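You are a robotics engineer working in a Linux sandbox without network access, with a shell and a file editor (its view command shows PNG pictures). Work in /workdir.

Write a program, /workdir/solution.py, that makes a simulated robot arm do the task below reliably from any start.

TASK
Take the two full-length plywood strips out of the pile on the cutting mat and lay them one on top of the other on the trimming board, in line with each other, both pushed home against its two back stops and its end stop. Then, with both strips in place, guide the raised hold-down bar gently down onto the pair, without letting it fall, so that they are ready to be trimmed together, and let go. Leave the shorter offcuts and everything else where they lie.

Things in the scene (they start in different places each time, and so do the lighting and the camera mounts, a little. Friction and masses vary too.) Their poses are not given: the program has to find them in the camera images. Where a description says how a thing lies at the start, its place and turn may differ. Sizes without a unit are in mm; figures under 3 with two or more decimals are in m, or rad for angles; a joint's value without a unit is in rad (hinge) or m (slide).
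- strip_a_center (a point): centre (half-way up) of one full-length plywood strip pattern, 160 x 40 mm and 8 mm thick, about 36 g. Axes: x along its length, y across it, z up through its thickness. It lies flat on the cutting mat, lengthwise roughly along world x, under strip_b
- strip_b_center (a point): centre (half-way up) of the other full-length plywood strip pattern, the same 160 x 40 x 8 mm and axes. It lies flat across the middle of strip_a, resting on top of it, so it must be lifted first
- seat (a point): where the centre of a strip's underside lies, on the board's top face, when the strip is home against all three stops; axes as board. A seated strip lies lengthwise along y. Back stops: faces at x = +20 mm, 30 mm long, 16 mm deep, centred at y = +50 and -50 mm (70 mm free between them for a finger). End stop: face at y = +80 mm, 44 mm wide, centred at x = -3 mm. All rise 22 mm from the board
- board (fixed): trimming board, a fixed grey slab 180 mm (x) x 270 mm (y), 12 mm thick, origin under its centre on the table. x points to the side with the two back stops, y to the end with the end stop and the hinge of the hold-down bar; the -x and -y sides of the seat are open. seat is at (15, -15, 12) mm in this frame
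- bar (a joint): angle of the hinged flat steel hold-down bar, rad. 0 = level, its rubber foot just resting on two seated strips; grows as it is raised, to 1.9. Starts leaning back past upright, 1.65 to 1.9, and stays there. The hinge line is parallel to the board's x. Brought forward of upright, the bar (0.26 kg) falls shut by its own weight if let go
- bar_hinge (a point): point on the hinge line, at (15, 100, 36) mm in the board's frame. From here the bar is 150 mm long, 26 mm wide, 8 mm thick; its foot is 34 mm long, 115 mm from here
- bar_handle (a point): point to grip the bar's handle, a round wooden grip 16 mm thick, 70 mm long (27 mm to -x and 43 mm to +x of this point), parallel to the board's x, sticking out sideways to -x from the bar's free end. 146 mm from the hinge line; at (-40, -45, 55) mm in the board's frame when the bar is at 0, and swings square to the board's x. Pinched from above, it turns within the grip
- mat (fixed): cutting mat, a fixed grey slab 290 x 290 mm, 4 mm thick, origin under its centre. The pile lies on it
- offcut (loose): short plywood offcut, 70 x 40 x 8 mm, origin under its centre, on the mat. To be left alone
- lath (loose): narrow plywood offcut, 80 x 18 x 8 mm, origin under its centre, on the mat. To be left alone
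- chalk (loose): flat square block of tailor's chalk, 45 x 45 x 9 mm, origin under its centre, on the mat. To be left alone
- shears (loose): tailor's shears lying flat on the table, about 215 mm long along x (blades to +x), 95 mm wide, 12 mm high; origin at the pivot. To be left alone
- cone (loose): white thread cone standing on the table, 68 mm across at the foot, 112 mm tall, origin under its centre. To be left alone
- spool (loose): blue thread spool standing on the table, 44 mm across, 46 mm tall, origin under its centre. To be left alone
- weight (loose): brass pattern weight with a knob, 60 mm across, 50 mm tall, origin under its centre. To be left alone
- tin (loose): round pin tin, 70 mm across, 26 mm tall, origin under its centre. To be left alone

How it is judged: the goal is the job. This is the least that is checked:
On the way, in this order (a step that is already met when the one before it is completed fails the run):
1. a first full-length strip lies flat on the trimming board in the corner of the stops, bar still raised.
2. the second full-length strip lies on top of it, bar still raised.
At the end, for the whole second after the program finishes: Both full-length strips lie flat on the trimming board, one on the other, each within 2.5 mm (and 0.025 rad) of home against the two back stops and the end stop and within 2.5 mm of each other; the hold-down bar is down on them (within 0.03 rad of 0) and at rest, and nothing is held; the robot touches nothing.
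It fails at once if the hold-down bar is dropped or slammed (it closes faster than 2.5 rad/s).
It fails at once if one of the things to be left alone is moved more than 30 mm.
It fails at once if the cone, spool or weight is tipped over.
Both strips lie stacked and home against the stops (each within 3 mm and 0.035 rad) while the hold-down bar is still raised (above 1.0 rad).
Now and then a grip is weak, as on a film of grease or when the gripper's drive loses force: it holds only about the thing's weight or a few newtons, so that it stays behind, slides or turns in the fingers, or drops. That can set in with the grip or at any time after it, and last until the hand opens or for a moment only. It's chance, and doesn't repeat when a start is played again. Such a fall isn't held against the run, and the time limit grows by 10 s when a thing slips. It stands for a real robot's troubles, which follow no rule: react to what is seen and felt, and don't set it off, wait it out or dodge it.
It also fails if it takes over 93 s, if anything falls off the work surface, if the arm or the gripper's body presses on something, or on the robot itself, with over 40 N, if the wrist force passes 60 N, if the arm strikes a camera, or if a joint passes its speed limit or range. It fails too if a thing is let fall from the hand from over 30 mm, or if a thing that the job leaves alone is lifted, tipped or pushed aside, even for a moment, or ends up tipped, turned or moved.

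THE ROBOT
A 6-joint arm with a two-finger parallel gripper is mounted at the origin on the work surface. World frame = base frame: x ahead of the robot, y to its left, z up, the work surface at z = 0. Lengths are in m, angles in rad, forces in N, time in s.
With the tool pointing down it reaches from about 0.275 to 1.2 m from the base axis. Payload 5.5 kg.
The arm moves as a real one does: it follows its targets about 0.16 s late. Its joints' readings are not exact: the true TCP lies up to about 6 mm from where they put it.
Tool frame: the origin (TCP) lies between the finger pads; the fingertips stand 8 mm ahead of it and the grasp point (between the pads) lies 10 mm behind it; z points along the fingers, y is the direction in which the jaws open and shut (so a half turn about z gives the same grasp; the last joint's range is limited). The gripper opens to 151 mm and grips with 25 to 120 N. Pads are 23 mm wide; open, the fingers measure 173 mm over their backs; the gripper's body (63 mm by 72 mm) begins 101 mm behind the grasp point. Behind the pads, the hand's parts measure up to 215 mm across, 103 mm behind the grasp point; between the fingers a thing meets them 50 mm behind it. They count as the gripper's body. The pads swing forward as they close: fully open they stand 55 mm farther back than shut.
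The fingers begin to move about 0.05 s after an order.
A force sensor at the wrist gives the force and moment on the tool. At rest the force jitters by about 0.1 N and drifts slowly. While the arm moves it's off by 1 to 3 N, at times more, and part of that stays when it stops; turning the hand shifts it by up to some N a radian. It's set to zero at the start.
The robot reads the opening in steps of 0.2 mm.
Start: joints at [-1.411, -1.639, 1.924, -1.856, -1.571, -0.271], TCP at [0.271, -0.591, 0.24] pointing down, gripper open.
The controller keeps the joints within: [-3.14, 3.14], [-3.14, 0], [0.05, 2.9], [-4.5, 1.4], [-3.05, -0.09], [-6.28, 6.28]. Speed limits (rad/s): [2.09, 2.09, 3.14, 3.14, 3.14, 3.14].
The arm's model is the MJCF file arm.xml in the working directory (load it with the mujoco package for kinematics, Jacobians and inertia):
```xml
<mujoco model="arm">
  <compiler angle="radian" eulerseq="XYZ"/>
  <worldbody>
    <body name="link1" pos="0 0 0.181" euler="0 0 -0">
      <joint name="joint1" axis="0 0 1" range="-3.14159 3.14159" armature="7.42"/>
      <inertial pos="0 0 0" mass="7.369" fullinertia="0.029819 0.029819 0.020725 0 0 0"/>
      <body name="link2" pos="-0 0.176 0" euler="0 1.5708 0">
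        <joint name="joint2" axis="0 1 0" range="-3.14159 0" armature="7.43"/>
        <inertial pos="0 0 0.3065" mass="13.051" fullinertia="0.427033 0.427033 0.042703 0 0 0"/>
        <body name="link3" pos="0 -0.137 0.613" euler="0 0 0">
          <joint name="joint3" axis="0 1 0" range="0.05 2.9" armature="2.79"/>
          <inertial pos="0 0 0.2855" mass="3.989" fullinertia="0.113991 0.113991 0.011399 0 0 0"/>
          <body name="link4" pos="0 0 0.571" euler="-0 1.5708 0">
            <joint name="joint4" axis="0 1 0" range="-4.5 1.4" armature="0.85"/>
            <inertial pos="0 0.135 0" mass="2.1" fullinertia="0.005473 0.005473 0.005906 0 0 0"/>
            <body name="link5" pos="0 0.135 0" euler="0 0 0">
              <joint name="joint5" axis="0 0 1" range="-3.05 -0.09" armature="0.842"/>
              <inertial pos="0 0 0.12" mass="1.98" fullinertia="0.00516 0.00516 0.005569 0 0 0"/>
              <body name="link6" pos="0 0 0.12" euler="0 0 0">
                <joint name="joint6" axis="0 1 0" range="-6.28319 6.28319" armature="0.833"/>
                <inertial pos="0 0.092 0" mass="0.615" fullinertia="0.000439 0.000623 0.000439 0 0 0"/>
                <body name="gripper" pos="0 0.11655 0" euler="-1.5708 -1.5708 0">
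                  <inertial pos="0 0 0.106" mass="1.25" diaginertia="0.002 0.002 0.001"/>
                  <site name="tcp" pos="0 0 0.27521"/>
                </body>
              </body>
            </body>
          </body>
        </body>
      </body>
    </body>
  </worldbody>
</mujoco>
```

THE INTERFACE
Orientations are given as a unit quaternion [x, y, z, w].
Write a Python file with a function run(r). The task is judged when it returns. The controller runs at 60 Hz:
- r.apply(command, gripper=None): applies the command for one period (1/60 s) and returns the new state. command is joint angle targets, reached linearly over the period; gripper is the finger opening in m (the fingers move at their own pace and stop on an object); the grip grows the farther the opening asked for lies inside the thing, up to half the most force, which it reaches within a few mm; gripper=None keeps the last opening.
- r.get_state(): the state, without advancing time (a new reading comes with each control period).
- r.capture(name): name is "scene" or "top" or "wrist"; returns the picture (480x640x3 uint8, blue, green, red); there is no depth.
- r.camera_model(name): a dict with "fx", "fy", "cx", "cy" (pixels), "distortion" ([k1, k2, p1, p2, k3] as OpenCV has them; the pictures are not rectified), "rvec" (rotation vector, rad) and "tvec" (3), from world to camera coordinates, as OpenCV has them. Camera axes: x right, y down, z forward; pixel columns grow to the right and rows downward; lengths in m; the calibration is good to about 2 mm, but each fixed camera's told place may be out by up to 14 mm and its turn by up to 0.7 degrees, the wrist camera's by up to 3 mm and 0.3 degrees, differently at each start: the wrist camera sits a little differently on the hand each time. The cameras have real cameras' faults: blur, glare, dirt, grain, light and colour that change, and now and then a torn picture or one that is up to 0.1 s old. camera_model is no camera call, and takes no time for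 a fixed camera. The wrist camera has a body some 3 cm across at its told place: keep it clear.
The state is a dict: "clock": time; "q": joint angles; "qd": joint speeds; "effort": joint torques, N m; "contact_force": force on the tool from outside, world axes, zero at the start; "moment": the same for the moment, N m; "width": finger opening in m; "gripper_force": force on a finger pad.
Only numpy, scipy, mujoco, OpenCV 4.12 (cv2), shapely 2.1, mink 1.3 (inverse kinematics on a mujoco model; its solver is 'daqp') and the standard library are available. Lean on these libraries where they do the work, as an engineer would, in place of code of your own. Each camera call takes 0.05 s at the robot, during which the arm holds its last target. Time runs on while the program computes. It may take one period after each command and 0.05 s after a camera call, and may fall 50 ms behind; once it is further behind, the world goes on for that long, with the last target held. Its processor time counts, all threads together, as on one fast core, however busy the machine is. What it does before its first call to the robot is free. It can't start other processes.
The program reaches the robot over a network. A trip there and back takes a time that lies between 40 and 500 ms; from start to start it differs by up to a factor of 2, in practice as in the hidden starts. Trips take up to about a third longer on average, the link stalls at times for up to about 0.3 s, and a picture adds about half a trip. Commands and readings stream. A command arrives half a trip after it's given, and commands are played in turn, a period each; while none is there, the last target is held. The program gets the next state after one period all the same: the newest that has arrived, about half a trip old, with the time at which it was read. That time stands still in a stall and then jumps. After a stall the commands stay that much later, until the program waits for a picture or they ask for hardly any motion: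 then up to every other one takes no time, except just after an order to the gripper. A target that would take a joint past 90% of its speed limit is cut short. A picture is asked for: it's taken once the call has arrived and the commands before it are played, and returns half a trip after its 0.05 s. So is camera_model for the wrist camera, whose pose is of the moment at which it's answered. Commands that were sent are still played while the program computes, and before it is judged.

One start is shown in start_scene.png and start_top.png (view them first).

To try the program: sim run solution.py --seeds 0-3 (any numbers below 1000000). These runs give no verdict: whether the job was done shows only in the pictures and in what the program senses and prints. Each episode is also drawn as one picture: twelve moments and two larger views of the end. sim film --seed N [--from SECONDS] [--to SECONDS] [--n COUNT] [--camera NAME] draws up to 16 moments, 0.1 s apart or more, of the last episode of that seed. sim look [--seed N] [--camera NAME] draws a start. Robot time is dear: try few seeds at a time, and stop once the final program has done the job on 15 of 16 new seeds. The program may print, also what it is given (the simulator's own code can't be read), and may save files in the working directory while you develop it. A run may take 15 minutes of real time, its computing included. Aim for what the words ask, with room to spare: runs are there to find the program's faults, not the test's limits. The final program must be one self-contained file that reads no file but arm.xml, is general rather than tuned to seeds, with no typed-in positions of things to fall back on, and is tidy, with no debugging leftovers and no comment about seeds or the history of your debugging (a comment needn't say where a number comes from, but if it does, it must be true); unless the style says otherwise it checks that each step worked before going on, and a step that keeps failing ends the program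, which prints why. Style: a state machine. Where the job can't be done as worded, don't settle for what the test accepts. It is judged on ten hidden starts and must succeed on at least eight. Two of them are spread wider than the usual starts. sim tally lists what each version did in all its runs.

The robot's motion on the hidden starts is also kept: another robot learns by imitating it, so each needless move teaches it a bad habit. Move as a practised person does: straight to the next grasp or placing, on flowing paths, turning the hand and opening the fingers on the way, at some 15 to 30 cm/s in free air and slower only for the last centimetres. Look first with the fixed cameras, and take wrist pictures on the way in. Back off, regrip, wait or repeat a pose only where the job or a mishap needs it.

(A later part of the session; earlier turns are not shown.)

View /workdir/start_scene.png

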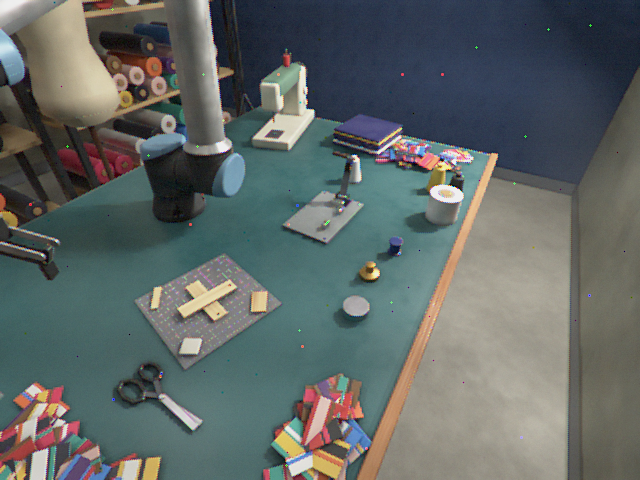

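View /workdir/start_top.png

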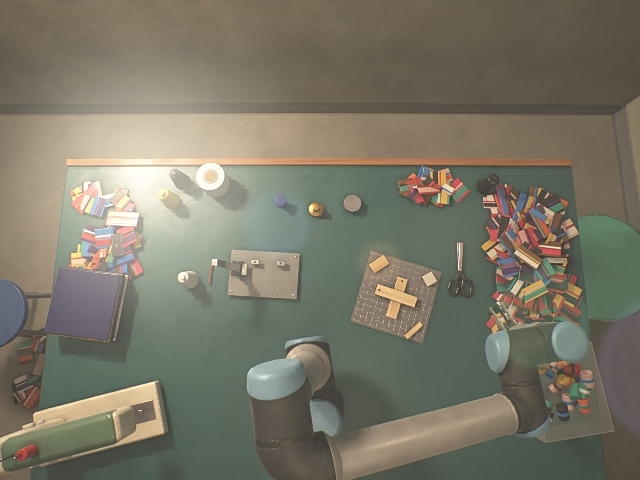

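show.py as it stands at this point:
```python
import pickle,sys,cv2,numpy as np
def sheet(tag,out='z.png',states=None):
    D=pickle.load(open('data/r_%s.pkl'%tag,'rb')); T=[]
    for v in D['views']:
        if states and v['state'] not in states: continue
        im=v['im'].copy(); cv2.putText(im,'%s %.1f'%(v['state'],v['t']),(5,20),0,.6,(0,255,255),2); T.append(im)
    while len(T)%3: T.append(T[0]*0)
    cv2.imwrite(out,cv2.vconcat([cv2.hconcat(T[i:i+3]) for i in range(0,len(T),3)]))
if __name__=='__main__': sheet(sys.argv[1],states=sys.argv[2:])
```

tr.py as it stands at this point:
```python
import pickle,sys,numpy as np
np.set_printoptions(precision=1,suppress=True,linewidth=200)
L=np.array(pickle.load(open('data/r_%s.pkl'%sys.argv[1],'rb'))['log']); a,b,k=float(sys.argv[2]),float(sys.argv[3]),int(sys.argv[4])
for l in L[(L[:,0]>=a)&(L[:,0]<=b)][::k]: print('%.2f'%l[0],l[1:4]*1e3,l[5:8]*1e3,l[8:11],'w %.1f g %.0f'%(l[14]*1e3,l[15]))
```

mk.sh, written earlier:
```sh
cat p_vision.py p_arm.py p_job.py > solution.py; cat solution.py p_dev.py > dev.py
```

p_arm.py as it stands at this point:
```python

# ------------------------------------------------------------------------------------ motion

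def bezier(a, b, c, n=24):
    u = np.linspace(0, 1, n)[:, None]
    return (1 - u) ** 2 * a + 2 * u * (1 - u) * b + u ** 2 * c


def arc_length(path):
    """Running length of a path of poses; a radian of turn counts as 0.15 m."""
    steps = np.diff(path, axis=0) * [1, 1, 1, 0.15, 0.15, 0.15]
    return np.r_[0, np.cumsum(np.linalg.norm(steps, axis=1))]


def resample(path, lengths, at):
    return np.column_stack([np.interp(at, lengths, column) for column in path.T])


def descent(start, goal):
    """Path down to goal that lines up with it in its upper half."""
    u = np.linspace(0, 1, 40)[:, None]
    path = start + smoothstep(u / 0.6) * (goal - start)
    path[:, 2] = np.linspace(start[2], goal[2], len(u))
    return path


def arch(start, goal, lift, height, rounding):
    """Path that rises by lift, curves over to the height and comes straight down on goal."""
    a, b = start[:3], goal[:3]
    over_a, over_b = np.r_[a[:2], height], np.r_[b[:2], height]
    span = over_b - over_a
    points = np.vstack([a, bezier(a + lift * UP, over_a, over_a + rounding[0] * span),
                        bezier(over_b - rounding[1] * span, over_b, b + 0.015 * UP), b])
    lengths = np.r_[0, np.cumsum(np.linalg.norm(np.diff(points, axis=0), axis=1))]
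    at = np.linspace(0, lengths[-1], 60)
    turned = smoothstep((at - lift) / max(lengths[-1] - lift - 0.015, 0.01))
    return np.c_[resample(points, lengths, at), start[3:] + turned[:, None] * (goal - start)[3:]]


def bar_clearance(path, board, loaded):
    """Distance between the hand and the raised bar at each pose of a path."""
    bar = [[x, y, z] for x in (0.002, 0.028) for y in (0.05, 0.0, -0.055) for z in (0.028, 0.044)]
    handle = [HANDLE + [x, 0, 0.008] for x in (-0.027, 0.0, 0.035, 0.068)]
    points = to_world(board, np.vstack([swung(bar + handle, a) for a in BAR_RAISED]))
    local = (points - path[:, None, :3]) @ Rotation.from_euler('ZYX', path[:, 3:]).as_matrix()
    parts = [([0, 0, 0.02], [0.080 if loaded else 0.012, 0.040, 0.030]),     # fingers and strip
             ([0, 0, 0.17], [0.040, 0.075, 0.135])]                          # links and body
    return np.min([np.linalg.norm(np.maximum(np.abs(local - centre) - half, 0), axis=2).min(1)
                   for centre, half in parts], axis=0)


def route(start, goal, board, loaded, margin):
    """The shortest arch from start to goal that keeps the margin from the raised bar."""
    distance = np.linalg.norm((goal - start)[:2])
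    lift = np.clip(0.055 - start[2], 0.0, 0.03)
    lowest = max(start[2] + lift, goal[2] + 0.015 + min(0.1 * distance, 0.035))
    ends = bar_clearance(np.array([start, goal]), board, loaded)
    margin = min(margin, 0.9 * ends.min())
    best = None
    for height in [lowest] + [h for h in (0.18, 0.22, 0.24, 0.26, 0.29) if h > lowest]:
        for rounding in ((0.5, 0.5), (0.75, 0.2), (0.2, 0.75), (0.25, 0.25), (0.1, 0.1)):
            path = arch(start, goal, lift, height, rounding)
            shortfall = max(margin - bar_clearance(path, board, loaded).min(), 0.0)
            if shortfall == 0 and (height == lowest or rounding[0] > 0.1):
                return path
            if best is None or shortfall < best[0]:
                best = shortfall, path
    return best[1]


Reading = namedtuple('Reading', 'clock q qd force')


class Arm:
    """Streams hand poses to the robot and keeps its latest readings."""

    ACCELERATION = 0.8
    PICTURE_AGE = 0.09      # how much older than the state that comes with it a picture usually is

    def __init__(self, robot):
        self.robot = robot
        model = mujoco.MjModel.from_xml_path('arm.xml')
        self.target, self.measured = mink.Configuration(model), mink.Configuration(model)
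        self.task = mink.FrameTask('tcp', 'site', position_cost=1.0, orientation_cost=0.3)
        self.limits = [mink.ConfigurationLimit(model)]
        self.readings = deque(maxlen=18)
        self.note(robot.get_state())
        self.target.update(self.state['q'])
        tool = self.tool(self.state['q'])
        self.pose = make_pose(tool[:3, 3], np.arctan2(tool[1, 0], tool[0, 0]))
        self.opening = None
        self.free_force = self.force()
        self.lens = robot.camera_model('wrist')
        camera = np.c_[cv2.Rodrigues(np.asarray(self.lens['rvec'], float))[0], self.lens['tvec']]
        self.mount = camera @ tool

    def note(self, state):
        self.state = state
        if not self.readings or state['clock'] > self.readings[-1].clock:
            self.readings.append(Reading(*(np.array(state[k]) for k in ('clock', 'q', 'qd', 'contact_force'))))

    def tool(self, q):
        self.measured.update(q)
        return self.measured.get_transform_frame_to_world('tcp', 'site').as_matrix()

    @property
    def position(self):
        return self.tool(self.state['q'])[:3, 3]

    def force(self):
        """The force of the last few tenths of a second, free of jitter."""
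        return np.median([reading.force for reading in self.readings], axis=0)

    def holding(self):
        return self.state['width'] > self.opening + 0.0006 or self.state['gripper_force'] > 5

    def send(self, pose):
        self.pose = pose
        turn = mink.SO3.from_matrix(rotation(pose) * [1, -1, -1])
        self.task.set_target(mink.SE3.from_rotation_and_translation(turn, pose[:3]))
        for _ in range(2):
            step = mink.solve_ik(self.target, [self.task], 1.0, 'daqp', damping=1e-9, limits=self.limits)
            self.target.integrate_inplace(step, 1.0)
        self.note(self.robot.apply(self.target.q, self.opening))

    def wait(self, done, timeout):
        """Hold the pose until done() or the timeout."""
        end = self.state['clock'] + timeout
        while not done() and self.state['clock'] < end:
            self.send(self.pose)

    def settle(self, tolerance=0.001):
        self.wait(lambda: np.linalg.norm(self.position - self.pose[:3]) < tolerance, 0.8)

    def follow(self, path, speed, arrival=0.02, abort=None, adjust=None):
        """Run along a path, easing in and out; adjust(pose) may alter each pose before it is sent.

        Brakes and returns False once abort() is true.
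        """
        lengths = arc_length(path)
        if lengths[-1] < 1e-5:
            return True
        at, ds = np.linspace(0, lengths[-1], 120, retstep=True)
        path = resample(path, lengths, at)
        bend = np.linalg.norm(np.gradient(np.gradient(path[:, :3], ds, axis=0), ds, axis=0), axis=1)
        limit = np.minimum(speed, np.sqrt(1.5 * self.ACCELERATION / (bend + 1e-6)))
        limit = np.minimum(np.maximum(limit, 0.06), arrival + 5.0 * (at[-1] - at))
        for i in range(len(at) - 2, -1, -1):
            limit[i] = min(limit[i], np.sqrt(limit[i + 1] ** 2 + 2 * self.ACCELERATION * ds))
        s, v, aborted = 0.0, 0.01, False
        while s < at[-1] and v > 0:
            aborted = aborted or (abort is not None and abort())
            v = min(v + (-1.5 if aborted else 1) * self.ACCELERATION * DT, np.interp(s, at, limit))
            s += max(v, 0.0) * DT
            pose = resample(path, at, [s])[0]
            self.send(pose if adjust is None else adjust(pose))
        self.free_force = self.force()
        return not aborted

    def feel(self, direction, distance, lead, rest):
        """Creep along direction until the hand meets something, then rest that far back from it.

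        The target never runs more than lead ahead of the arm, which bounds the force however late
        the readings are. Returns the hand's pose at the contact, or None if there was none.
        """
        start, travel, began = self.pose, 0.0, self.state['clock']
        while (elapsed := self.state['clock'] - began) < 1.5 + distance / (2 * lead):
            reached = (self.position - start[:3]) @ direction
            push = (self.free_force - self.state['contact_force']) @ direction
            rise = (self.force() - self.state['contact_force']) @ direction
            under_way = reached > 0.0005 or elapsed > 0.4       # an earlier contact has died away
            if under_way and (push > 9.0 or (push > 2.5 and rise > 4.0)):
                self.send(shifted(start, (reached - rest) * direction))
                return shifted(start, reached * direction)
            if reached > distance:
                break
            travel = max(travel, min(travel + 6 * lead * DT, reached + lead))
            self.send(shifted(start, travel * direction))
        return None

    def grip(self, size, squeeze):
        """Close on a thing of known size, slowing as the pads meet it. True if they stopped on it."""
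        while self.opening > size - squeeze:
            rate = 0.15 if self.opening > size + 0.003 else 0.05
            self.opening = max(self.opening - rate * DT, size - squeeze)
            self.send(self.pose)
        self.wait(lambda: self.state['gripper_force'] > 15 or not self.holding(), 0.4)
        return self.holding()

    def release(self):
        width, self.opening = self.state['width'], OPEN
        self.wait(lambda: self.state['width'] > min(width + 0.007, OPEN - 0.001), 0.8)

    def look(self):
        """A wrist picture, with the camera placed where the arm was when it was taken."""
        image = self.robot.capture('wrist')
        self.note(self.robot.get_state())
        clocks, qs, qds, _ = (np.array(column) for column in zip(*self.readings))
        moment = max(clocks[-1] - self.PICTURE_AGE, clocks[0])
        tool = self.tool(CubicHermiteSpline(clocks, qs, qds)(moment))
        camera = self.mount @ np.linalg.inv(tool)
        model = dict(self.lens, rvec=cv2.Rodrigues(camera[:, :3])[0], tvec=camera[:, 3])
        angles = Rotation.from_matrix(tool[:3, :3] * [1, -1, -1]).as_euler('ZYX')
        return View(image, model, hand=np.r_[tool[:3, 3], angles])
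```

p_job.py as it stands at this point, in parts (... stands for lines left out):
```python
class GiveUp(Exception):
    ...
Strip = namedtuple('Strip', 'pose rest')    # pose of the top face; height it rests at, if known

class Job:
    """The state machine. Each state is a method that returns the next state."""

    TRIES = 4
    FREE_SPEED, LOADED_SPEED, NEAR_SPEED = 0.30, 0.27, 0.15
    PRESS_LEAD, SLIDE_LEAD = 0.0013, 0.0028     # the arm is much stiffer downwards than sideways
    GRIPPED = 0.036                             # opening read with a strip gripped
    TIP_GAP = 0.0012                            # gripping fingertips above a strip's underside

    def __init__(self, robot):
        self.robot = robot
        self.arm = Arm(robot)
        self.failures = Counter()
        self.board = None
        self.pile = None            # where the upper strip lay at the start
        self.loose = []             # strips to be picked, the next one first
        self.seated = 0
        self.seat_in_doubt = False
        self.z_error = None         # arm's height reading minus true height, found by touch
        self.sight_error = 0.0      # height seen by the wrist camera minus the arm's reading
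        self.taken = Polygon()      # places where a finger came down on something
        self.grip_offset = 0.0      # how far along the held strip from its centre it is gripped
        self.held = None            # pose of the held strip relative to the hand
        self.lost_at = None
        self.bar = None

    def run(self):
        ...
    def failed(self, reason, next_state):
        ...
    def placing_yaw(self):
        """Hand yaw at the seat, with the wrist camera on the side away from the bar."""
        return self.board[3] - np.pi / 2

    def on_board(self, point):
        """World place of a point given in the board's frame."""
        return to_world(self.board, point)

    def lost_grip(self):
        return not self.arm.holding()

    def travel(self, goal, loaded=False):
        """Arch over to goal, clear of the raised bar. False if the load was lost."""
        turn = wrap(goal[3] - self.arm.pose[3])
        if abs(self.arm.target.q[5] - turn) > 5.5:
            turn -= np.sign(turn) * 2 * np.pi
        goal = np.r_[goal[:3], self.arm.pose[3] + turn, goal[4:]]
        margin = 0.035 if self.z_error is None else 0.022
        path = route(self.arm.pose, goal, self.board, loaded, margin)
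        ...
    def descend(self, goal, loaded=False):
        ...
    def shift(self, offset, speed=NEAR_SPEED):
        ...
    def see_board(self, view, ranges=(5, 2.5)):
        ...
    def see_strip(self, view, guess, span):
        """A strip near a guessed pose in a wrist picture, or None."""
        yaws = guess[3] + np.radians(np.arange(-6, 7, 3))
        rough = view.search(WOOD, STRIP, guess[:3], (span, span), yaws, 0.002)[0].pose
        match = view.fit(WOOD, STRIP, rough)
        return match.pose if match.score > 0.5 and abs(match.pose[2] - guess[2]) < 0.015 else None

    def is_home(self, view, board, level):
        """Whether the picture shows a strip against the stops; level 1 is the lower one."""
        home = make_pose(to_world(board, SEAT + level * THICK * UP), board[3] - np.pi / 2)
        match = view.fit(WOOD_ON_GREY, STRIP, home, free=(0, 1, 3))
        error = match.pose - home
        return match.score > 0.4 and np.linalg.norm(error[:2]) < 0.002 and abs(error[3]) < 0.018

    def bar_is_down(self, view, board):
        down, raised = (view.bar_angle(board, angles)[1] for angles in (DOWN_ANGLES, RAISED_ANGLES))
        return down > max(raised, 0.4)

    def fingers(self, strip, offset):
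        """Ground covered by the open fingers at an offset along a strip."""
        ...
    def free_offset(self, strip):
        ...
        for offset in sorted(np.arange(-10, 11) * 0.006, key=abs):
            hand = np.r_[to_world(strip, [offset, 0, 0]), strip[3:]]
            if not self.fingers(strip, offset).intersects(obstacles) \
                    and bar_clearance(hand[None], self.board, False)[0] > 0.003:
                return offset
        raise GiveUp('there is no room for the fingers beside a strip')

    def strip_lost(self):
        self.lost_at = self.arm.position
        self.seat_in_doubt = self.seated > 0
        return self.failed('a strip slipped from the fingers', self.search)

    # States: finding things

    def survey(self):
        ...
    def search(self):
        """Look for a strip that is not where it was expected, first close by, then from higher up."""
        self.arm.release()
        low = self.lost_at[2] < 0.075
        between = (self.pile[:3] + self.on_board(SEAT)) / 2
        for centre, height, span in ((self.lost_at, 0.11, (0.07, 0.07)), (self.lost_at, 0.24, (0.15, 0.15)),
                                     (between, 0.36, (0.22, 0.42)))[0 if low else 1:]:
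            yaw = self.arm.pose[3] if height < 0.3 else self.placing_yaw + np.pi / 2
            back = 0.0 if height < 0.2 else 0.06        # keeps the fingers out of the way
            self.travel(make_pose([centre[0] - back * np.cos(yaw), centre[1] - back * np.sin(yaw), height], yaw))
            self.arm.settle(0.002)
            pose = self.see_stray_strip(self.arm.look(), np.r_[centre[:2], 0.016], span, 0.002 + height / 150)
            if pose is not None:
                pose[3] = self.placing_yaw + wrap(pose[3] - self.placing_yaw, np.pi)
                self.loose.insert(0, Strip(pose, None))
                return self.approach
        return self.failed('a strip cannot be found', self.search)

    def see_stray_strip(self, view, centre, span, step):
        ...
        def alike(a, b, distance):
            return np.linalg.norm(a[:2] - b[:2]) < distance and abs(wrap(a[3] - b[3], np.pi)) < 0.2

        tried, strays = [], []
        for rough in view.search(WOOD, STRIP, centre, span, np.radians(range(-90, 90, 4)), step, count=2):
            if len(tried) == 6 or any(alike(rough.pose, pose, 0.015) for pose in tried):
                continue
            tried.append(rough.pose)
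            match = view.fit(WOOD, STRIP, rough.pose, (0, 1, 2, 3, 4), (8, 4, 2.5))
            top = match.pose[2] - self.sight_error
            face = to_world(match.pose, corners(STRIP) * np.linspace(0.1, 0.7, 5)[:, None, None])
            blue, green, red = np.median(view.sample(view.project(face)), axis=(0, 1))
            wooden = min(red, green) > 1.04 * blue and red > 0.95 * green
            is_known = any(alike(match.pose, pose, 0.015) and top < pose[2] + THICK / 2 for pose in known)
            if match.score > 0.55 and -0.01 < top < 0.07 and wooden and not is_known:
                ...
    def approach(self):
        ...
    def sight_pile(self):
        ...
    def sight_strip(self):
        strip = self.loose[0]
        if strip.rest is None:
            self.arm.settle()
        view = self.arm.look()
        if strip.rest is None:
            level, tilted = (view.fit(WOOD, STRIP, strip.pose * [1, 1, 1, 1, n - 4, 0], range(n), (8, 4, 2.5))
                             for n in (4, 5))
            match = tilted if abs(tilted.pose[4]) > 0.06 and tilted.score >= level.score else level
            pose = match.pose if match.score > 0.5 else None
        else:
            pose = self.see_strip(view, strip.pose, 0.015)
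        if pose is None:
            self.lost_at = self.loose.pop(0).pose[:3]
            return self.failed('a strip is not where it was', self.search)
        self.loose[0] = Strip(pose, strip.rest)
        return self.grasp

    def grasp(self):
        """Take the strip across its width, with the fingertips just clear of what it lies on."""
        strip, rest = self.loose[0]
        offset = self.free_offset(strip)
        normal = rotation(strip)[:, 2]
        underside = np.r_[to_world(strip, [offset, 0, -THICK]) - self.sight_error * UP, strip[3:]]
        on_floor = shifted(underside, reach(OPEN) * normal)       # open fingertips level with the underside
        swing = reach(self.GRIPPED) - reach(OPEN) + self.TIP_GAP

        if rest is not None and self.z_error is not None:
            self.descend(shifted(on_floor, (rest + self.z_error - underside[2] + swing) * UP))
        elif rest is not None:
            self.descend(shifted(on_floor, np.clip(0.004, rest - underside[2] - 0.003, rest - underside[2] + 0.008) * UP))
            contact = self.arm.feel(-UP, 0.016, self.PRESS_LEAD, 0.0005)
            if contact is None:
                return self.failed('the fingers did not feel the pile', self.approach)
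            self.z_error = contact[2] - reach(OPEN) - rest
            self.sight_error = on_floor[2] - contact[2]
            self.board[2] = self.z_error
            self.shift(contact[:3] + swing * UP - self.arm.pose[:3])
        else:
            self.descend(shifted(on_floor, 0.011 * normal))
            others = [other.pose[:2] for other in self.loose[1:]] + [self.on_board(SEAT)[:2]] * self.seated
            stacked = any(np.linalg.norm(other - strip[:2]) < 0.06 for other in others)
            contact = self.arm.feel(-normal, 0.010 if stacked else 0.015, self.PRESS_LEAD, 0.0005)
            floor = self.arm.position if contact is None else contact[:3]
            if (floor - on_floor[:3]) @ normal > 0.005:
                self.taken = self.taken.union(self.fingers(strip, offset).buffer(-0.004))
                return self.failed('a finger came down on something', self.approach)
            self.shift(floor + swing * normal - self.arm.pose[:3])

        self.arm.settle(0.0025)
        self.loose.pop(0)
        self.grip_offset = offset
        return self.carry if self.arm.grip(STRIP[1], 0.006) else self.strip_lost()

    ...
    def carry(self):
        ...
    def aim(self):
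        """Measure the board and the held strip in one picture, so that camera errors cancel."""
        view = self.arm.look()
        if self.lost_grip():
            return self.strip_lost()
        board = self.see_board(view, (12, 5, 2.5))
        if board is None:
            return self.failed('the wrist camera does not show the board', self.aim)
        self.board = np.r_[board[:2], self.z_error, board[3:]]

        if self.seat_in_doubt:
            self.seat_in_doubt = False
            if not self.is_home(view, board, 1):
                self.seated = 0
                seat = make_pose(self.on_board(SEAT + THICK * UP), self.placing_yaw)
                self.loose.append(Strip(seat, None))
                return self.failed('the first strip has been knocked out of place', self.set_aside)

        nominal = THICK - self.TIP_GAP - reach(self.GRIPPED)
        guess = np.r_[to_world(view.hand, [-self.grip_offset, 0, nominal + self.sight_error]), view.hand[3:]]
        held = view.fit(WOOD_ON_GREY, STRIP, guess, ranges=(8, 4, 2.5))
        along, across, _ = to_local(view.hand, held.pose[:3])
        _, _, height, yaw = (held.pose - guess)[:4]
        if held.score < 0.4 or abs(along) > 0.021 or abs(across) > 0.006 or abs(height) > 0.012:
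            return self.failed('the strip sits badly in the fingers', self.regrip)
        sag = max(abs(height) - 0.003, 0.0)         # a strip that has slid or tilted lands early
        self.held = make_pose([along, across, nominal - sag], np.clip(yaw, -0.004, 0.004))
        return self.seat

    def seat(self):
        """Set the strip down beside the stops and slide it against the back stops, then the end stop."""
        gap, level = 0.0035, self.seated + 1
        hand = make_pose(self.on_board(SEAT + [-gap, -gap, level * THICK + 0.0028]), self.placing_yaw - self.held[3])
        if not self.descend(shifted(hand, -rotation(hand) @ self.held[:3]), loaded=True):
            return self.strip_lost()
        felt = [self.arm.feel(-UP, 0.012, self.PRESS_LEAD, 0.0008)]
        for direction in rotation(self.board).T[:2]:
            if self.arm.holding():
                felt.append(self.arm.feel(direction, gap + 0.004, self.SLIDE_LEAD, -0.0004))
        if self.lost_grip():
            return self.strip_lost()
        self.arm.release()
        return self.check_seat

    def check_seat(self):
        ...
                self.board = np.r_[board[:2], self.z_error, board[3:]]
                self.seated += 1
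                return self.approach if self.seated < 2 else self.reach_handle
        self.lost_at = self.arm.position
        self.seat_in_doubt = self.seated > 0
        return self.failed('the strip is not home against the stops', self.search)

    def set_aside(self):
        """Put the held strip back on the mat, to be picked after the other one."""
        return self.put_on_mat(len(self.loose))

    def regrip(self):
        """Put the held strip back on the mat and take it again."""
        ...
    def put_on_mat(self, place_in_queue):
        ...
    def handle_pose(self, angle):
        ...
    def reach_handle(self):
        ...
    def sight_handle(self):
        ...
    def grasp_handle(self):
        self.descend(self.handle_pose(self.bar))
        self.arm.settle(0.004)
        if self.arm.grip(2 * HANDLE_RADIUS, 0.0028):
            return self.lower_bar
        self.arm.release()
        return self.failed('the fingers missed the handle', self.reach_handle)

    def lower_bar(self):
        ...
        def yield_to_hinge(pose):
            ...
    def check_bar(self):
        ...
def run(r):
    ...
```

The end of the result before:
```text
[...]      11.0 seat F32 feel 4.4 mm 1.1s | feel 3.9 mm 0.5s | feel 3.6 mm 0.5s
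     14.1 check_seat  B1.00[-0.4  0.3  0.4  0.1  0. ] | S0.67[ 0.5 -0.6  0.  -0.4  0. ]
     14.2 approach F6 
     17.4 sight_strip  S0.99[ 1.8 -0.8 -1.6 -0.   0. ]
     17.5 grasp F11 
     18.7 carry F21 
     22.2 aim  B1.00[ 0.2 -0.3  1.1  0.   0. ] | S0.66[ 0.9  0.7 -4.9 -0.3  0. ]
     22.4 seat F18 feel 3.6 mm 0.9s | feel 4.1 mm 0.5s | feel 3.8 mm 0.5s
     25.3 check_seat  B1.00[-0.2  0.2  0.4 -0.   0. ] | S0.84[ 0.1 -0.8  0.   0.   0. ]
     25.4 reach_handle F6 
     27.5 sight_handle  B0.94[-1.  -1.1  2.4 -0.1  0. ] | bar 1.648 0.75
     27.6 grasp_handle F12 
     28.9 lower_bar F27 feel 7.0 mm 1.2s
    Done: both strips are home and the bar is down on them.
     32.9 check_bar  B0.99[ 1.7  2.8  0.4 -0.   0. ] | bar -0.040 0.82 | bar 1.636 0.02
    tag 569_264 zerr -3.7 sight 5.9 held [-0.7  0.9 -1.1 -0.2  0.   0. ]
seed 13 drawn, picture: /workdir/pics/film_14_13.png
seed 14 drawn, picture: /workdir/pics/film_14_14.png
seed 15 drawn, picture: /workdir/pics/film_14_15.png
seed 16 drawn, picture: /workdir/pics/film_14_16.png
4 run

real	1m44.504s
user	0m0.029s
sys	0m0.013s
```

```bash
cd /workdir; python show.py 531_243 sight_pile search sight_strip aim check_seat sight_handle; python tr.py 531_243 5.4 6.8 3; python tr.py 531_243 12.3 13.8 5
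```

View /workdir/z.png

```text
5.41 [ 531.2 -243.7   15.4] [ 531.2 -243.9   11.6] [ 0.7 -0.4 -0. ] w 56.0 g 0
5.45 [ 531.2 -243.7   15.4] [ 531.2 -243.8   12.4] [ 0.4 -0.2  0.1] w 56.0 g 0
5.51 [ 531.2 -243.7   15.4] [ 531.2 -243.7   13.6] [ 0.5 -0.2  0.7] w 56.0 g 0
5.56 [ 531.2 -243.7   15.4] [ 531.2 -243.8   14.4] [ 0.4 -0.2  0.8] w 56.0 g 0
5.61 [ 531.2 -243.7   15.4] [ 531.2 -243.8   14.9] [ 0.3 -0.3 -0.1] w 53.5 g 0
5.65 [ 531.2 -243.7   15.4] [ 531.2 -243.8   15.2] [ 0.4 -0.3  0.2] w 47.5 g 0
5.71 [ 531.2 -243.7   15.4] [ 531.2 -243.8   15.3] [ 0.5 -0.3  0.7] w 40.1 g 0
5.76 [ 531.2 -243.7   15.4] [ 531.3 -243.9   15.6] [-3.5  3.1 14.3] w 38.2 g 31
5.81 [ 531.2 -243.7   17.3] [ 531.5 -244.1   15.9] [-5.   4.  20.8] w 36.5 g 58
5.86 [ 531.2 -243.7   21.1] [ 531.6 -244.1   16. ] [-1.7  1.1 10.2] w 36.3 g 60
5.90 [ 531.2 -243.7   26.9] [ 531.5 -244.1   16.2] [ 0.7 -0.7 -0.7] w 36.1 g 62
5.96 [ 531.2 -243.7   34.8] [ 531.1 -243.7   17.3] [ 0.5 -0.2 -2. ] w 36.1 g 62
6.01 [ 531.2 -243.7   44.6] [ 530.9 -243.5   19.9] [ 0.4  0.  -2. ] w 39.0 g 17
6.05 [ 531.1 -242.5   56.3] [ 530.9 -243.5   23.5] [ 0.2  0.2 -1. ] w 39.8 g 3
6.11 [ 530.8 -238.4   68.6] [ 530.9 -243.5   30.7] [ 0.1 -0.7 -0.9] w 38.4 g 0
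6.16 [ 530.4 -232.    78.9] [ 531.  -243.2   39. ] [ 0.4 -1.2 -0.8] w 34.2 g 0
6.21 [ 530.  -225.7   86. ] [ 531.  -242.1   48.9] [ 0.6 -1.3 -0. ] w 34.0 g 0
6.26 [ 529.7 -220.8   90.4] [ 531.  -239.4   59.6] [ 1.3 -1.5  1.4] w 34.0 g 0
6.30 [ 529.5 -218.    92.6] [ 531.  -236.    68.1] [ 0.4 -1.3  2. ] w 34.0 g 0
6.36 [ 529.5 -217.4   93. ] [ 530.8 -230.3   78. ] [0.7 0.3 1.9] w 34.0 g 0
6.41 [ 529.5 -217.4   93. ] [ 530.6 -225.8   84.2] [ 0.9 -0.   1.7] w 34.0 g 0
6.46 [ 529.5 -217.4   93. ] [ 530.3 -222.3   88.2] [0.5 0.3 1.4] w 34.5 g 0
6.51 [ 529.5 -217.4   93. ] [ 530.  -220.2   90.6] [0.6 0.1 0.8] w 41.7 g 0
6.56 [ 529.5 -217.4   94.9] [ 529.9 -218.9   91.8] [0.4 0.3 0.7] w 49.6 g 0
6.57 [ 529.5 -217.4   98.7] [ 529.8 -218.8   92. ] [0.3 0.2 0.6] w 51.0 g 0
6.57 [ 529.5 -217.4  104.5] [ 529.8 -218.8   92. ] [0.3 0.2 0.6] w 51.0 g 0
6.57 [ 529.5 -217.3  112.4] [ 529.8 -218.8   92. ] [0.3 0.2 0.6] w 51.0 g 0
6.57 [ 529.5 -217.2  122.2] [ 529.8 -218.8   92. ] [0.3 0.2 0.6] w 51.0 g 0
6.57 [ 529.4 -217.   134. ] [ 529.8 -218.8   92. ] [0.3 0.2 0.6] w 51.0 g 0
12.30 [ 534.3 -243.7   13.7] [ 534.3 -243.7   14.9] [ 0.4 -0.6  0.7] w 56.0 g 0
12.38 [ 534.3 -243.7   13.1] [ 534.3 -243.7   14.4] [ 0.6 -0.6  0.6] w 56.0 g 0
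12.47 [ 534.3 -243.7   12.6] [ 534.3 -243.7   13.8] [ 0.6 -0.5  0.5] w 56.0 g 0
12.55 [ 534.3 -243.7   12.1] [ 534.3 -243.7   13.3] [ 0.4 -0.7  0.3] w 56.0 g 0
12.63 [ 534.3 -243.7   11.6] [ 534.3 -243.7   12.8] [ 0.3 -0.7  0.6] w 56.0 g 0
12.72 [ 534.3 -243.7   11.1] [ 534.3 -243.7   12.2] [ 0.6 -0.7  0.4] w 56.0 g 0
12.80 [ 534.3 -243.7   12.6] [ 534.3 -243.7   11.7] [ 0.5 -0.3  0.3] w 56.0 g 0
12.88 [ 534.3 -243.7   15.3] [ 534.2 -243.6   11.4] [ 0.4 -0.6 -0.3] w 56.0 g 0
12.97 [ 534.3 -243.7   16.2] [ 534.2 -243.6   12.6] [ 0.6 -0.9 -0.1] w 56.0 g 0
13.05 [ 534.3 -243.7   16.2] [ 534.3 -243.6   14.5] [ 0.4 -0.3  0.7] w 56.0 g 0
13.13 [ 534.3 -243.7   16.2] [ 534.4 -243.7   15.7] [ 0.5 -0.4  0.8] w 53.5 g 0
13.21 [ 534.3 -243.7   16.2] [ 534.4 -243.8   16.1] [-0.3 -1.2  0.2] w 42.7 g 0
13.30 [ 534.3 -243.7   17.2] [ 534.5 -243.9   16.5] [-3.1  3.  15.6] w 37.6 g 39
13.38 [ 534.3 -243.7   23.6] [ 534.7 -244.1   16.9] [-0.5 -0.2  6.2] w 36.1 g 61
13.47 [ 534.3 -243.7   35.6] [ 534.2 -243.7   18.1] [ 0.2 -0.3 -1.7] w 36.1 g 62
13.55 [ 534.3 -243.    53. ] [ 534.  -243.5   23.5] [-0.  -0.8 -2.3] w 36.1 g 62
13.63 [ 533.8 -236.5   73. ] [ 534.  -243.4   34.1] [ 0.2 -0.6 -1.7] w 36.1 g 62
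13.72 [ 532.8 -222.3   89.6] [ 534.1 -242.    49.7] [ 1.1 -1.7 -2.5] w 36.1 g 62
13.80 [ 531.5 -203.6  101.9] [ 534.  -236.1   67.5] [ 0.5 -2.4  0.8] w 36.1 g 62
```

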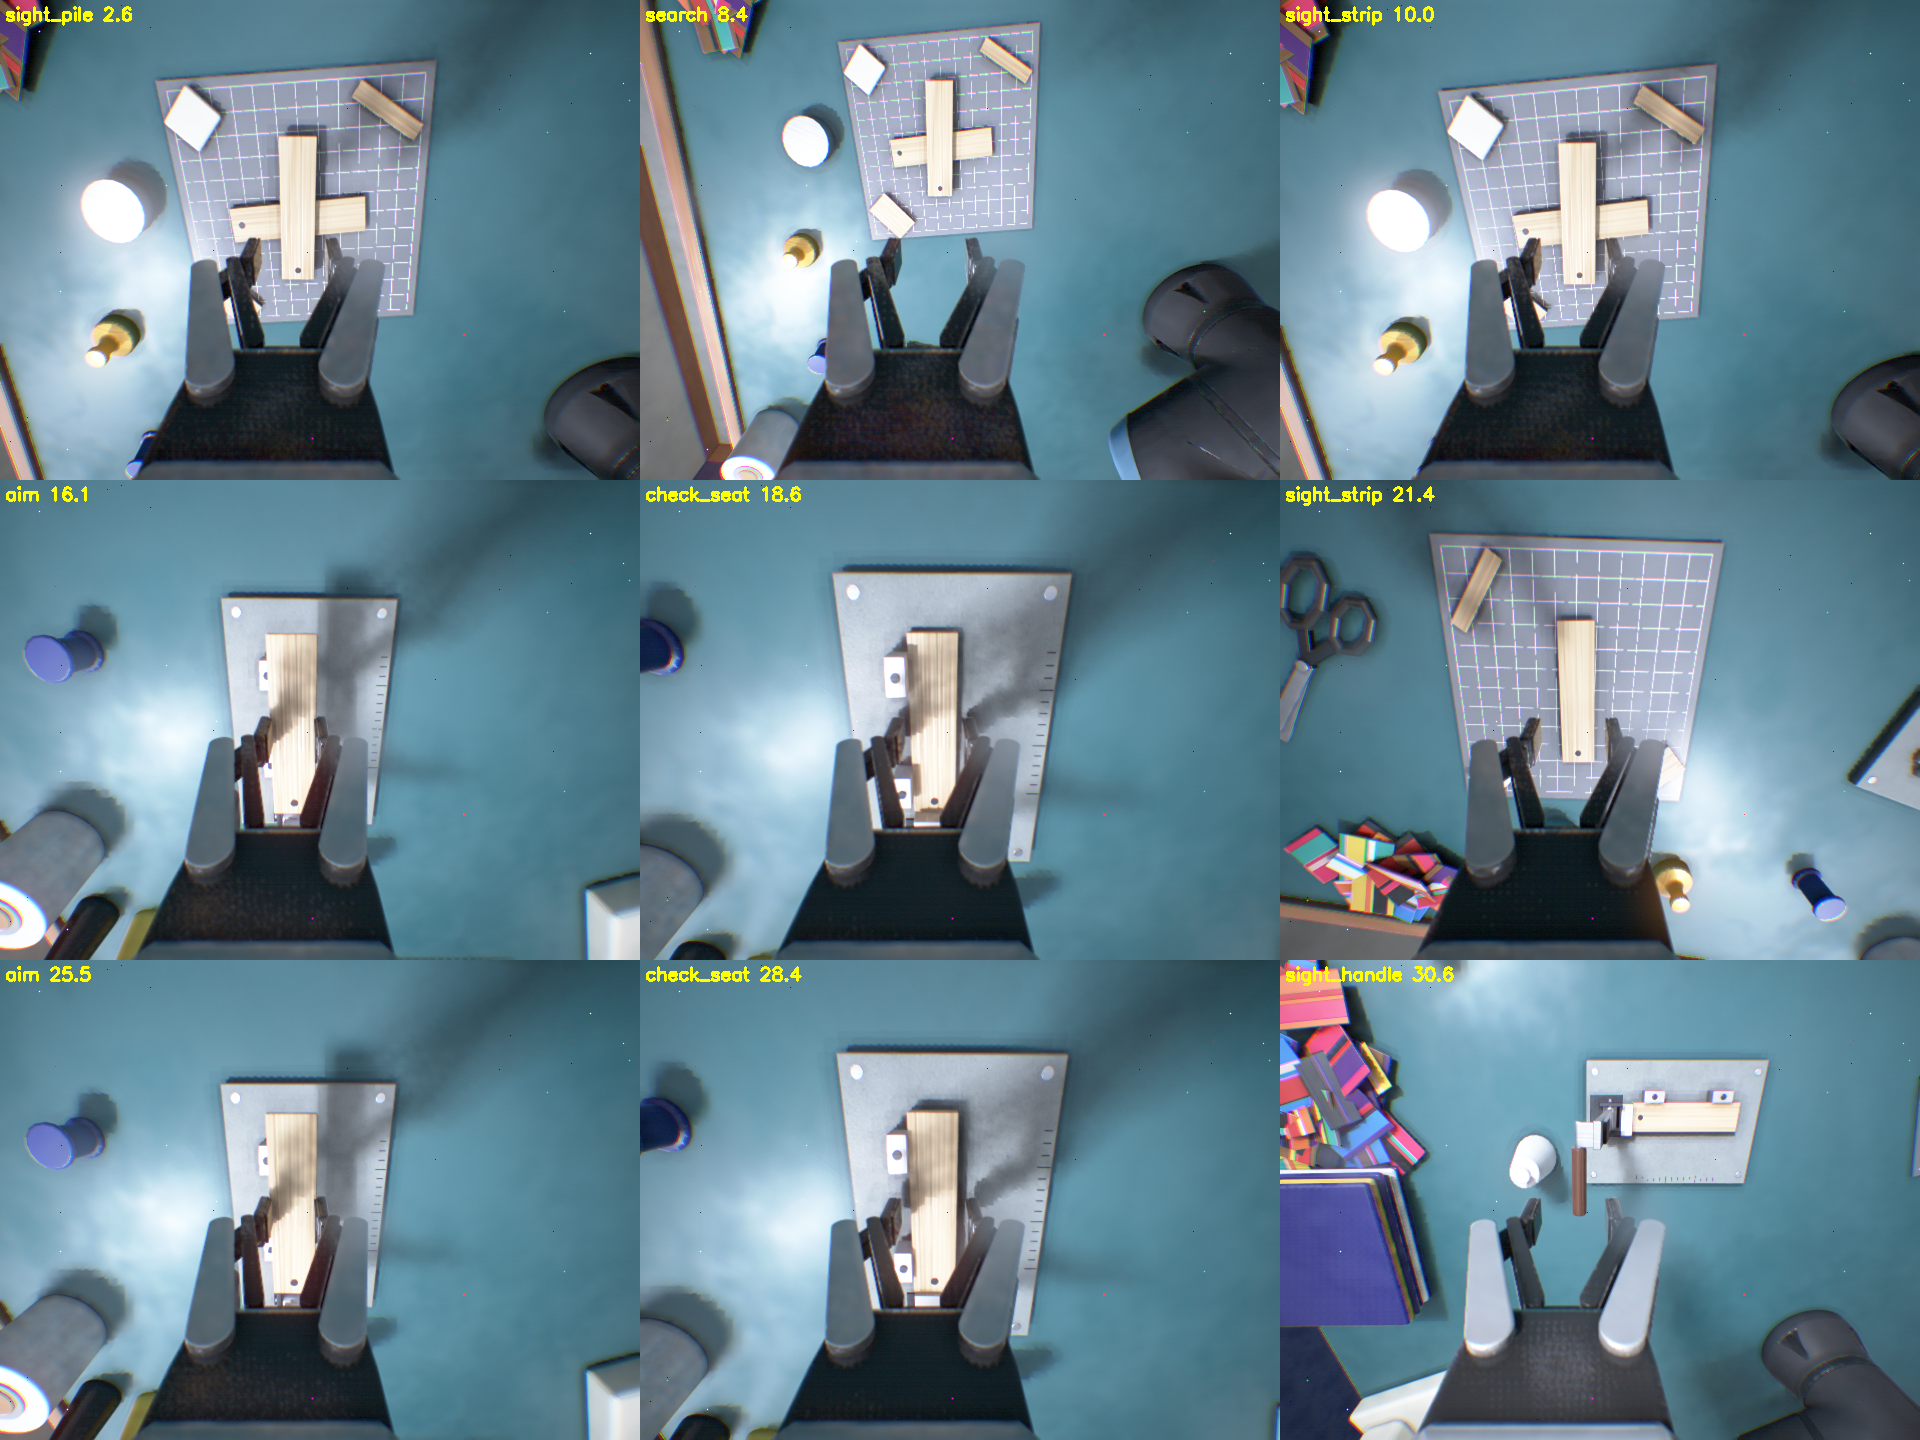

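```bash
cd /workdir; python - <<'E'
def sub(s,a,b):
    assert a in s,a
    return s.replace(a,b)
s=open('p_arm.py').read()
s=sub(s,"""    best = None
    for height""","""    straight = np.linspace(start, goal, 10)
    if distance < 0.07 and lift == 0 and bar_clearance(straight, board, loaded).min() >= margin:
        return straight
    best = None
    for height""")
s=sub(s,'"""The shortest arch from start to goal that keeps the margin from the raised bar."""','"""A low arch from start to goal, or a straight hop, that keeps the margin from the raised bar."""')
open('p_arm.py','w').write(s)

s=open('p_job.py').read()
s=sub(s,"""    def lost_grip(self):
        return not self.arm.holding()
""",'''    def lost_grip(self):
        """Whether the fingers are empty. Until then, keeps track of where a load would fall."""
        if self.arm.holding():
            self.lost_at = self.arm.position
        return not self.arm.holding()
''')
s=sub(s,"""    def strip_lost(self):
        self.lost_at = self.arm.position
""","""    def strip_lost(self):
""")
s=sub(s,"""        self.loose.pop(0)
        self.grip_offset = offset
""","""        self.lost_at = self.loose.pop(0).pose[:3]
        self.grip_offset = offset
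""")
a=s.index("    def is_home("); b=s.index("    def bar_is_down")
s=s[:a]+'''    def seat_error(self, view, board, level):
        """How far (x, y, yaw on the board) the strip at level 1 or 2 is from home; None if not seen."""
        home = make_pose(to_world(board, SEAT + level * THICK * UP), board[3] - np.pi / 2)
        match = view.fit(WOOD_ON_GREY, STRIP, home, (0, 1, 3), (8, 4, 2.5))
        if match.score < 0.4:
            return None
        return np.r_[(to_local(board, match.pose[:3]) - SEAT)[:2], match.pose[3] - home[3]]

    @staticmethod
    def is_home(error):
        return error is not None and np.hypot(*error[:2]) < 0.002 and abs(error[2]) < 0.018

'''+s[b:]
s=sub(s,"if not self.is_home(view, board, 1):","if not self.is_home(self.seat_error(view, board, 1)):")
s=sub(s,"match = view.fit(WOOD, STRIP, rough.pose, (0, 1, 2, 3, 4), (8, 4, 2.5))","match = view.fit(WOOD, STRIP, rough.pose, ranges=(8, 4, 2.5))")
s=sub(s,"if match.score > 0.55 and -0.01","if match.score > 0.5 and -0.01")
s=sub(s,"""        low = self.lost_at[2] < 0.075
        between = (self.pile[:3] + self.on_board(SEAT)) / 2
        for centre, height, span in ((self.lost_at, 0.11, (0.07, 0.07)), (self.lost_at, 0.24, (0.15, 0.15)),
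                                     (between, 0.36, (0.22, 0.42)))[0 if low else 1:]:
""","""        between = (self.pile[:3] + self.on_board(SEAT)) / 2
        lookouts = [(self.lost_at, 0.10, (0.07, 0.07)), (self.lost_at, 0.24, (0.15, 0.15)),
                    (between, 0.36, (0.22, 0.42))]
        for centre, height, span in lookouts[0 if self.lost_at[2] < 0.10 else 1:]:
""")
s=sub(s,"""            level, tilted = (view.fit(WOOD, STRIP, strip.pose * [1, 1, 1, 1, n - 4, 0], range(n), (8, 4, 2.5))
                             for n in (4, 5))
""","""            level = view.fit(WOOD, STRIP, strip.pose * [1, 1, 1, 1, 0, 0], ranges=(10, 5, 2.5))
            tilted = view.fit(WOOD, STRIP, level.pose, (0, 1, 2, 3, 4), (5, 2.5))
""")
s=sub(s,"np.clip(0.004, rest","np.clip(0.003, rest")
a=s.index("    def seat(self)"); b=s.index("    def set_aside")
s=s[:a]+'''    def set_down(self):
        """Lower the strip, a little clear of the stops, until it touches."""
        spot = SEAT + [-self.STOP_GAP, -self.STOP_GAP, (self.seated + 1) * THICK + 0.0028]
        hand = make_pose(self.on_board(spot), self.placing_yaw - self.held[3])
        if not self.descend(shifted(hand, -rotation(hand) @ self.held[:3]), loaded=True):
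            return self.strip_lost()
        if self.arm.feel(-UP, 0.014, self.PRESS_LEAD, 0.0008) is None and not self.lost_grip():
            return self.failed('the strip did not touch down on the seat', self.regrip)
        self.pushed_again = False
        return self.push_home

    def push_home(self):
        """Slide the strip against the back stops, then along them to the end stop, and let go."""
        for direction, distance in zip(rotation(self.board).T, (0.008, 0.010)):
            if not self.lost_grip():
                self.arm.feel(direction, distance, self.SLIDE_LEAD, -0.0004)
        if self.lost_grip():
            return self.strip_lost()
        self.arm.release()
        return self.check_seat

    def check_seat(self):
        """Confirm that the strip just let go lies home; a second picture is taken before doubting it."""
        for _ in range(2):
            view = self.arm.look()
            board = self.see_board(view)
            error = None if board is None else self.seat_error(view, board, self.seated + 1)
            if self.is_home(error):
                self.board = np.r_[board[:2], self.z_error, board[3:]]
                self.seated += 1
                return self.approach if self.seated < 2 else self.reach_handle
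        if error is not None and not self.pushed_again:
            # It still lies between the fingers: take hold of it where it is.
            self.pushed_again = True
            across = to_local(view.hand, to_world(board, SEAT + [min(error[0], -0.0015), 0, 0]))[1] - self.held[1]
            self.shift(rotation(self.arm.pose) @ [0.003, across, 0])
            if self.arm.grip(STRIP[1], self.STRIP_SQUEEZE):
                self.arm.free_force = self.arm.force()
                return self.failed('the strip stopped short of the stops', self.push_home)
        self.seat_in_doubt = self.seated > 0
        return self.failed('the strip is not home against the stops', self.search)

'''+s[b:]
s=sub(s,"return self.seat\n","return self.set_down\n")
s=sub(s,"grip(STRIP[1], 0.006)","grip(STRIP[1], self.STRIP_SQUEEZE)")
s=sub(s,"grip(2 * HANDLE_RADIUS, 0.0028)","grip(2 * HANDLE_RADIUS, self.HANDLE_SQUEEZE)")
s=sub(s,"    GRIPPED = 0.036 ","    STRIP_SQUEEZE, HANDLE_SQUEEZE = 0.006, 0.0028   # the handle has to turn in the grip\n    STOP_GAP = 0.0035                           # a strip is set down this far from the stops\n    GRIPPED = 0.036 ")
s=sub(s,"        self.seat_in_doubt = False\n        self.z_error","        self.seat_in_doubt = False\n        self.pushed_again = False\n        self.z_error")
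s=sub(s,"                self.arm.free_force = self.arm.force()\n","")
open('p_job.py','w').write(s)
E
sh mk.sh
cat > inj.py <<'E'
def inject(j):
    r=j.robot; st={'n':0,'used':[]}
    class P:
        def __getattr__(s,k): return getattr(r,k)
        def apply(s,q,g=None):
            for k,(cond,n) in enumerate(FAULTS):
                if k not in st['used'] and st['n']==0 and j.board is not None and cond(j,_L['state'],to_local(j.board,j.arm.pose[:3])):
                    st['used'].append(k); st['n']=n; print('   INJECT',k,round(j.arm.state['clock'],1),(to_local(j.board,j.arm.pose[:3])*1e3))
            if st['n']>0: st['n']-=1; g=g+(.010 if g>.03 else .008)
            return r.apply(q,g)
    j.arm.robot=P()
E
mkf(){ (cat dev.py inj.py; echo "FAULTS=[$2]") > dev_$1.py; }
mkf a "(lambda j,s,p: s=='carry' and j.seated==0 and p[1]>-.17,14),(lambda j,s,p: s=='set_down' and j.seated==1 and p[2]<.055,14)"
mkf b "(lambda j,s,p: s=='carry' and j.seated==1 and p[1]<.0,14),(lambda j,s,p: s=='lower_bar',12)"
(sim run dev_a.py --seeds 17 > a.log &  sim run dev_b.py --seeds 18 > b.log; wait); cat a.log b.log | cut -c1-330
```

```text
seed 17: ran (43.67 s, 0.2 s of it while the program computed)
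  peaks (forces smoothed over 0.04 s; joint_speed as a share of its limit): {'wrist_N': 52.49, 'joint_speed': 0.4}
  printed:
      0.0 survey  
      0.0 approach F3 
      2.7 sight_pile  S1.00[-0.4  0.2 -1.6 -0.5  0. ] | S0.77[-0.3  0.6 -1.1 -0.6  0. ]
      2.8 grasp F20 feel 5.2 mm 1.2s
       INJECT 0 6.5 [  80.5 -168.8  136.2]
    7.2 s: a strip slipped from the fingers
      5.4 carry F17 
      7.2 search F3 S1.00[ 0.8 -0.4 -8.2  1.1  0. ] | S0.89[ -9.2  -4.   -5.2 -10.9   0. ] | S0.00[ -7.5  -5.9  43.7 -12.7   0. ] | S0.00[ -3.8 -11.9  43.8   3.3   0. ] | S0.22[  2.9  -4.5 -22.    1.4   0. ] | S0.48[-0.1 -3.1 -7.4  1.7  0. ]
      8.9 approach F3 
     10.3 sight_strip F1 S1.00[ 2.   2.3 -1.4 -0.1  0. ] | S1.00[-0.1 -0.5  3.7 -0.1 -2. ]
     10.6 grasp F33 feel 10.8 mm 2.1s
     14.0 carry F16 
     15.5 aim  B1.00[-2.  -1.   1.1 -0.5  0. ] | S0.78[ 0.9  0.6 -0.8 -0.1  0. ]
     15.7 set_down F14 feel 3.4 mm 0.9s
     17.4 push_home F22 feel 4.3 mm 0.5s | feel 4.0 mm 0.5s
     18.6 check_seat  B1.00[-0.  -0.1  0.8 -0.1  0. ] | S0.76[ 0.4 -0.3  0.   0.1  0. ]
     18.7 approach F6 
     21.0 sight_strip  S1.00[ 0.5  0.4 -0.4  0.1  0. ]
     21.1 grasp F17 
     22.3 carry F22 
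     24.8 aim  B1.00[ 0.3 -0.1  1.1 -0.1  0. ] | S0.75[ 0.8  0.7 -1.4 -0.1  0. ]
       INJECT 1 25.2 [ 10.8 -19.4  54.7]
    25.7 s: a strip slipped from the fingers
     24.9 set_down F2 
     25.7 search F92 S0.98[ 1.4 -3.5 10.4  0.4  0. ] | S0.77[ 1.2 -2.5  6.1  0.4  0. ] | S0.35[ 0.9 -0.6 -2.8 -2.6  0. ] | S0.00[ -3.3 -18.1  46.5   0.5   0. ] | S0.00[-0.5 -2.5  9.7 -1.   0. ] | S0.00[-0.8  1.1 -3.8 -4.6  0. ]
     27.0 approach F1 
     27.2 sight_strip F1 S1.00[ 0.  -0.1 -0.4 -0.   0. ] | S1.00[ 0.1  0.3 -3.4  0.   2.3]
     27.6 grasp F14 feel None mm 1.9s
     30.9 carry F20 
     31.9 aim  B1.00[ 0.2 -0.5  0.   0.2  0. ] | S0.64[ 0.6 -0.5  0.  -0.1  0. ] | S0.72[ 0.7  0.7 -1.8  0.   0. ]
     32.1 set_down F16 feel 1.6 mm 0.6s
     33.6 push_home F26 feel 3.7 mm 0.5s | feel 4.5 mm 0.5s
     34.8 check_seat  B1.00[-0.5  0.9  0.7 -0.1  0. ] | S0.82[ 0.3 -0.3  0.   0.3  0. ]
     34.9 reach_handle F4 
     37.0 sight_handle  B0.89[ 3.2 -0.5  1.4  0.2  0. ] | bar 1.740 0.73
     37.1 grasp_handle F10 
     38.3 lower_bar F26 feel 3.7 mm 1.0s
    Done: both strips are home and the bar is down on them.
     42.2 check_bar  B0.94[ 0.8  4.4 -0.8 -0.1  0. ] | bar -0.020 0.73 | bar 1.668 0.14
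    tag 575_228 zerr -3.8 sight 2.2 held [-0.7  0.7  0.9  0.   0.   0. ]
seed 17 drawn, picture: /workdir/pics/film_15_17.png
1 run
seed 18: ran (46.23 s, 0.12 s of it while the program computed)
  peaks (forces smoothed over 0.04 s; joint_speed as a share of its limit): {'wrist_N': 37.91, 'joint_speed': 0.43}
  printed:
      0.0 survey  
      0.0 approach F3 
      3.7 sight_pile  S1.00[ 0.1  1.3 -1.6 -0.6  0. ] | S0.78[ 0.9 -0.  -0.6  0.5  0. ]
      4.1 grasp F21 feel 4.9 mm 1.2s
      6.7 carry F13 
      9.8 aim  B1.00[ 2.  -0.8  0.1 -0.3  0. ] | S0.69[-0.1  0.3 -0.5 -0.3  0. ]
     10.1 set_down F9 feel 2.3 mm 0.8s
     11.6 push_home F19 feel 3.8 mm 0.5s | feel 3.4 mm 0.4s
     12.7 check_seat  B0.97[-0.2  0.4  0.2 -0.   0. ] | S0.69[ 0.1 -1.   0.  -0.1  0. ]
     12.9 approach F4 
     15.8 sight_strip  S1.00[ 0.  -0.2 -0.   0.1  0. ]
     15.9 grasp F18 
    17.8 s: a strip slipped from the fingers
     17.2 carry F22 
     17.8 search F2 S1.00[ 2.5 -0.1 -5.5 -1.5  0. ] | S0.00[-1.1 -0.5 -4.8  0.7  0. ] | S0.41[ 2.7  0.5 -5.8  0.3  0. ] | S0.00[-1.2  1.5 -3.6 -1.9  0. ] | S0.00[-2.8  0.5  4.5  6.5  0. ] | S0.00[ 2.7  1.2  3.3 -1.4  0. ]
     18.6 approach F1 
     19.0 sight_strip F1 S1.00[ 0.1  0.1 -0.2  0.1  0. ] | S1.00[-0.2  0.1  1.8 -0.  -1.2]
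     19.3 grasp F46 feel 11.1 mm 2.3s
       INJECT 0 25.3 [-54.5  -3.2 203.9]
    25.8 s: a strip slipped from the fingers
     22.9 carry F19 
     25.8 search F3 S1.00[ 0.1 -0.8  1.9  0.3  0. ] | S0.69[  6.7   1.1 -54.9   0.4   0. ] | S1.00[ -8.8   1.8   2.1 -11.7   0. ] | S0.28[ 7.9 -2.6  4.5  5.   0. ] | S0.83[-3.8  5.1 -8.2 12.3  0. ] | S0.00[  1.    4.1 -33.    2.3   0. ]
     27.4 approach F3 
     28.4 sight_strip F1 S1.00[ 1.   0.5  0.6 -0.   0. ] | S1.00[ 0.   0.  -0.1  0.  -0.1]
     28.8 grasp F27 feel 11.3 mm 2.4s
     32.5 carry F10 
     33.5 aim  B0.99[ 0.5 -0.8 -0.4 -0.1  0. ] | S0.52[ 0.3 -0.6  0.   0.   0. ] | S0.80[ 0.3  0.9 -3.5 -0.4  0. ]
     33.7 set_down F8 feel 2.9 mm 0.8s
     35.5 push_home F20 feel 3.8 mm 0.5s | feel 4.1 mm 0.5s
     36.7 check_seat  B0.90[-0.5  0.7  0.2  0.1  0. ] | S0.85[ 0.1 -0.8  0.   0.1  0. ]
     36.8 reach_handle F4 
     38.9 sight_handle  B0.94[-1.  -1.9  1.5  0.1  0. ] | bar 1.812 0.63
     39.0 grasp_handle F11 
       INJECT 1 40.3 [-40.  152.7 162.4]
     40.3 lower_bar F20 feel 7.5 mm 1.5s
    Done: both strips are home and the bar is down on them.
     44.8 check_bar  B0.98[ 2.   1.6  0.4 -0.   0. ] | bar -0.110 0.66 | bar 1.708 0.28
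    tag 464_163 zerr -3.5 sight 1.9 held [-0.9  0.2  0.3 -0.2  0.   0. ]
seed 18 drawn, picture: /workdir/pics/film_16_18.png
1 run
```

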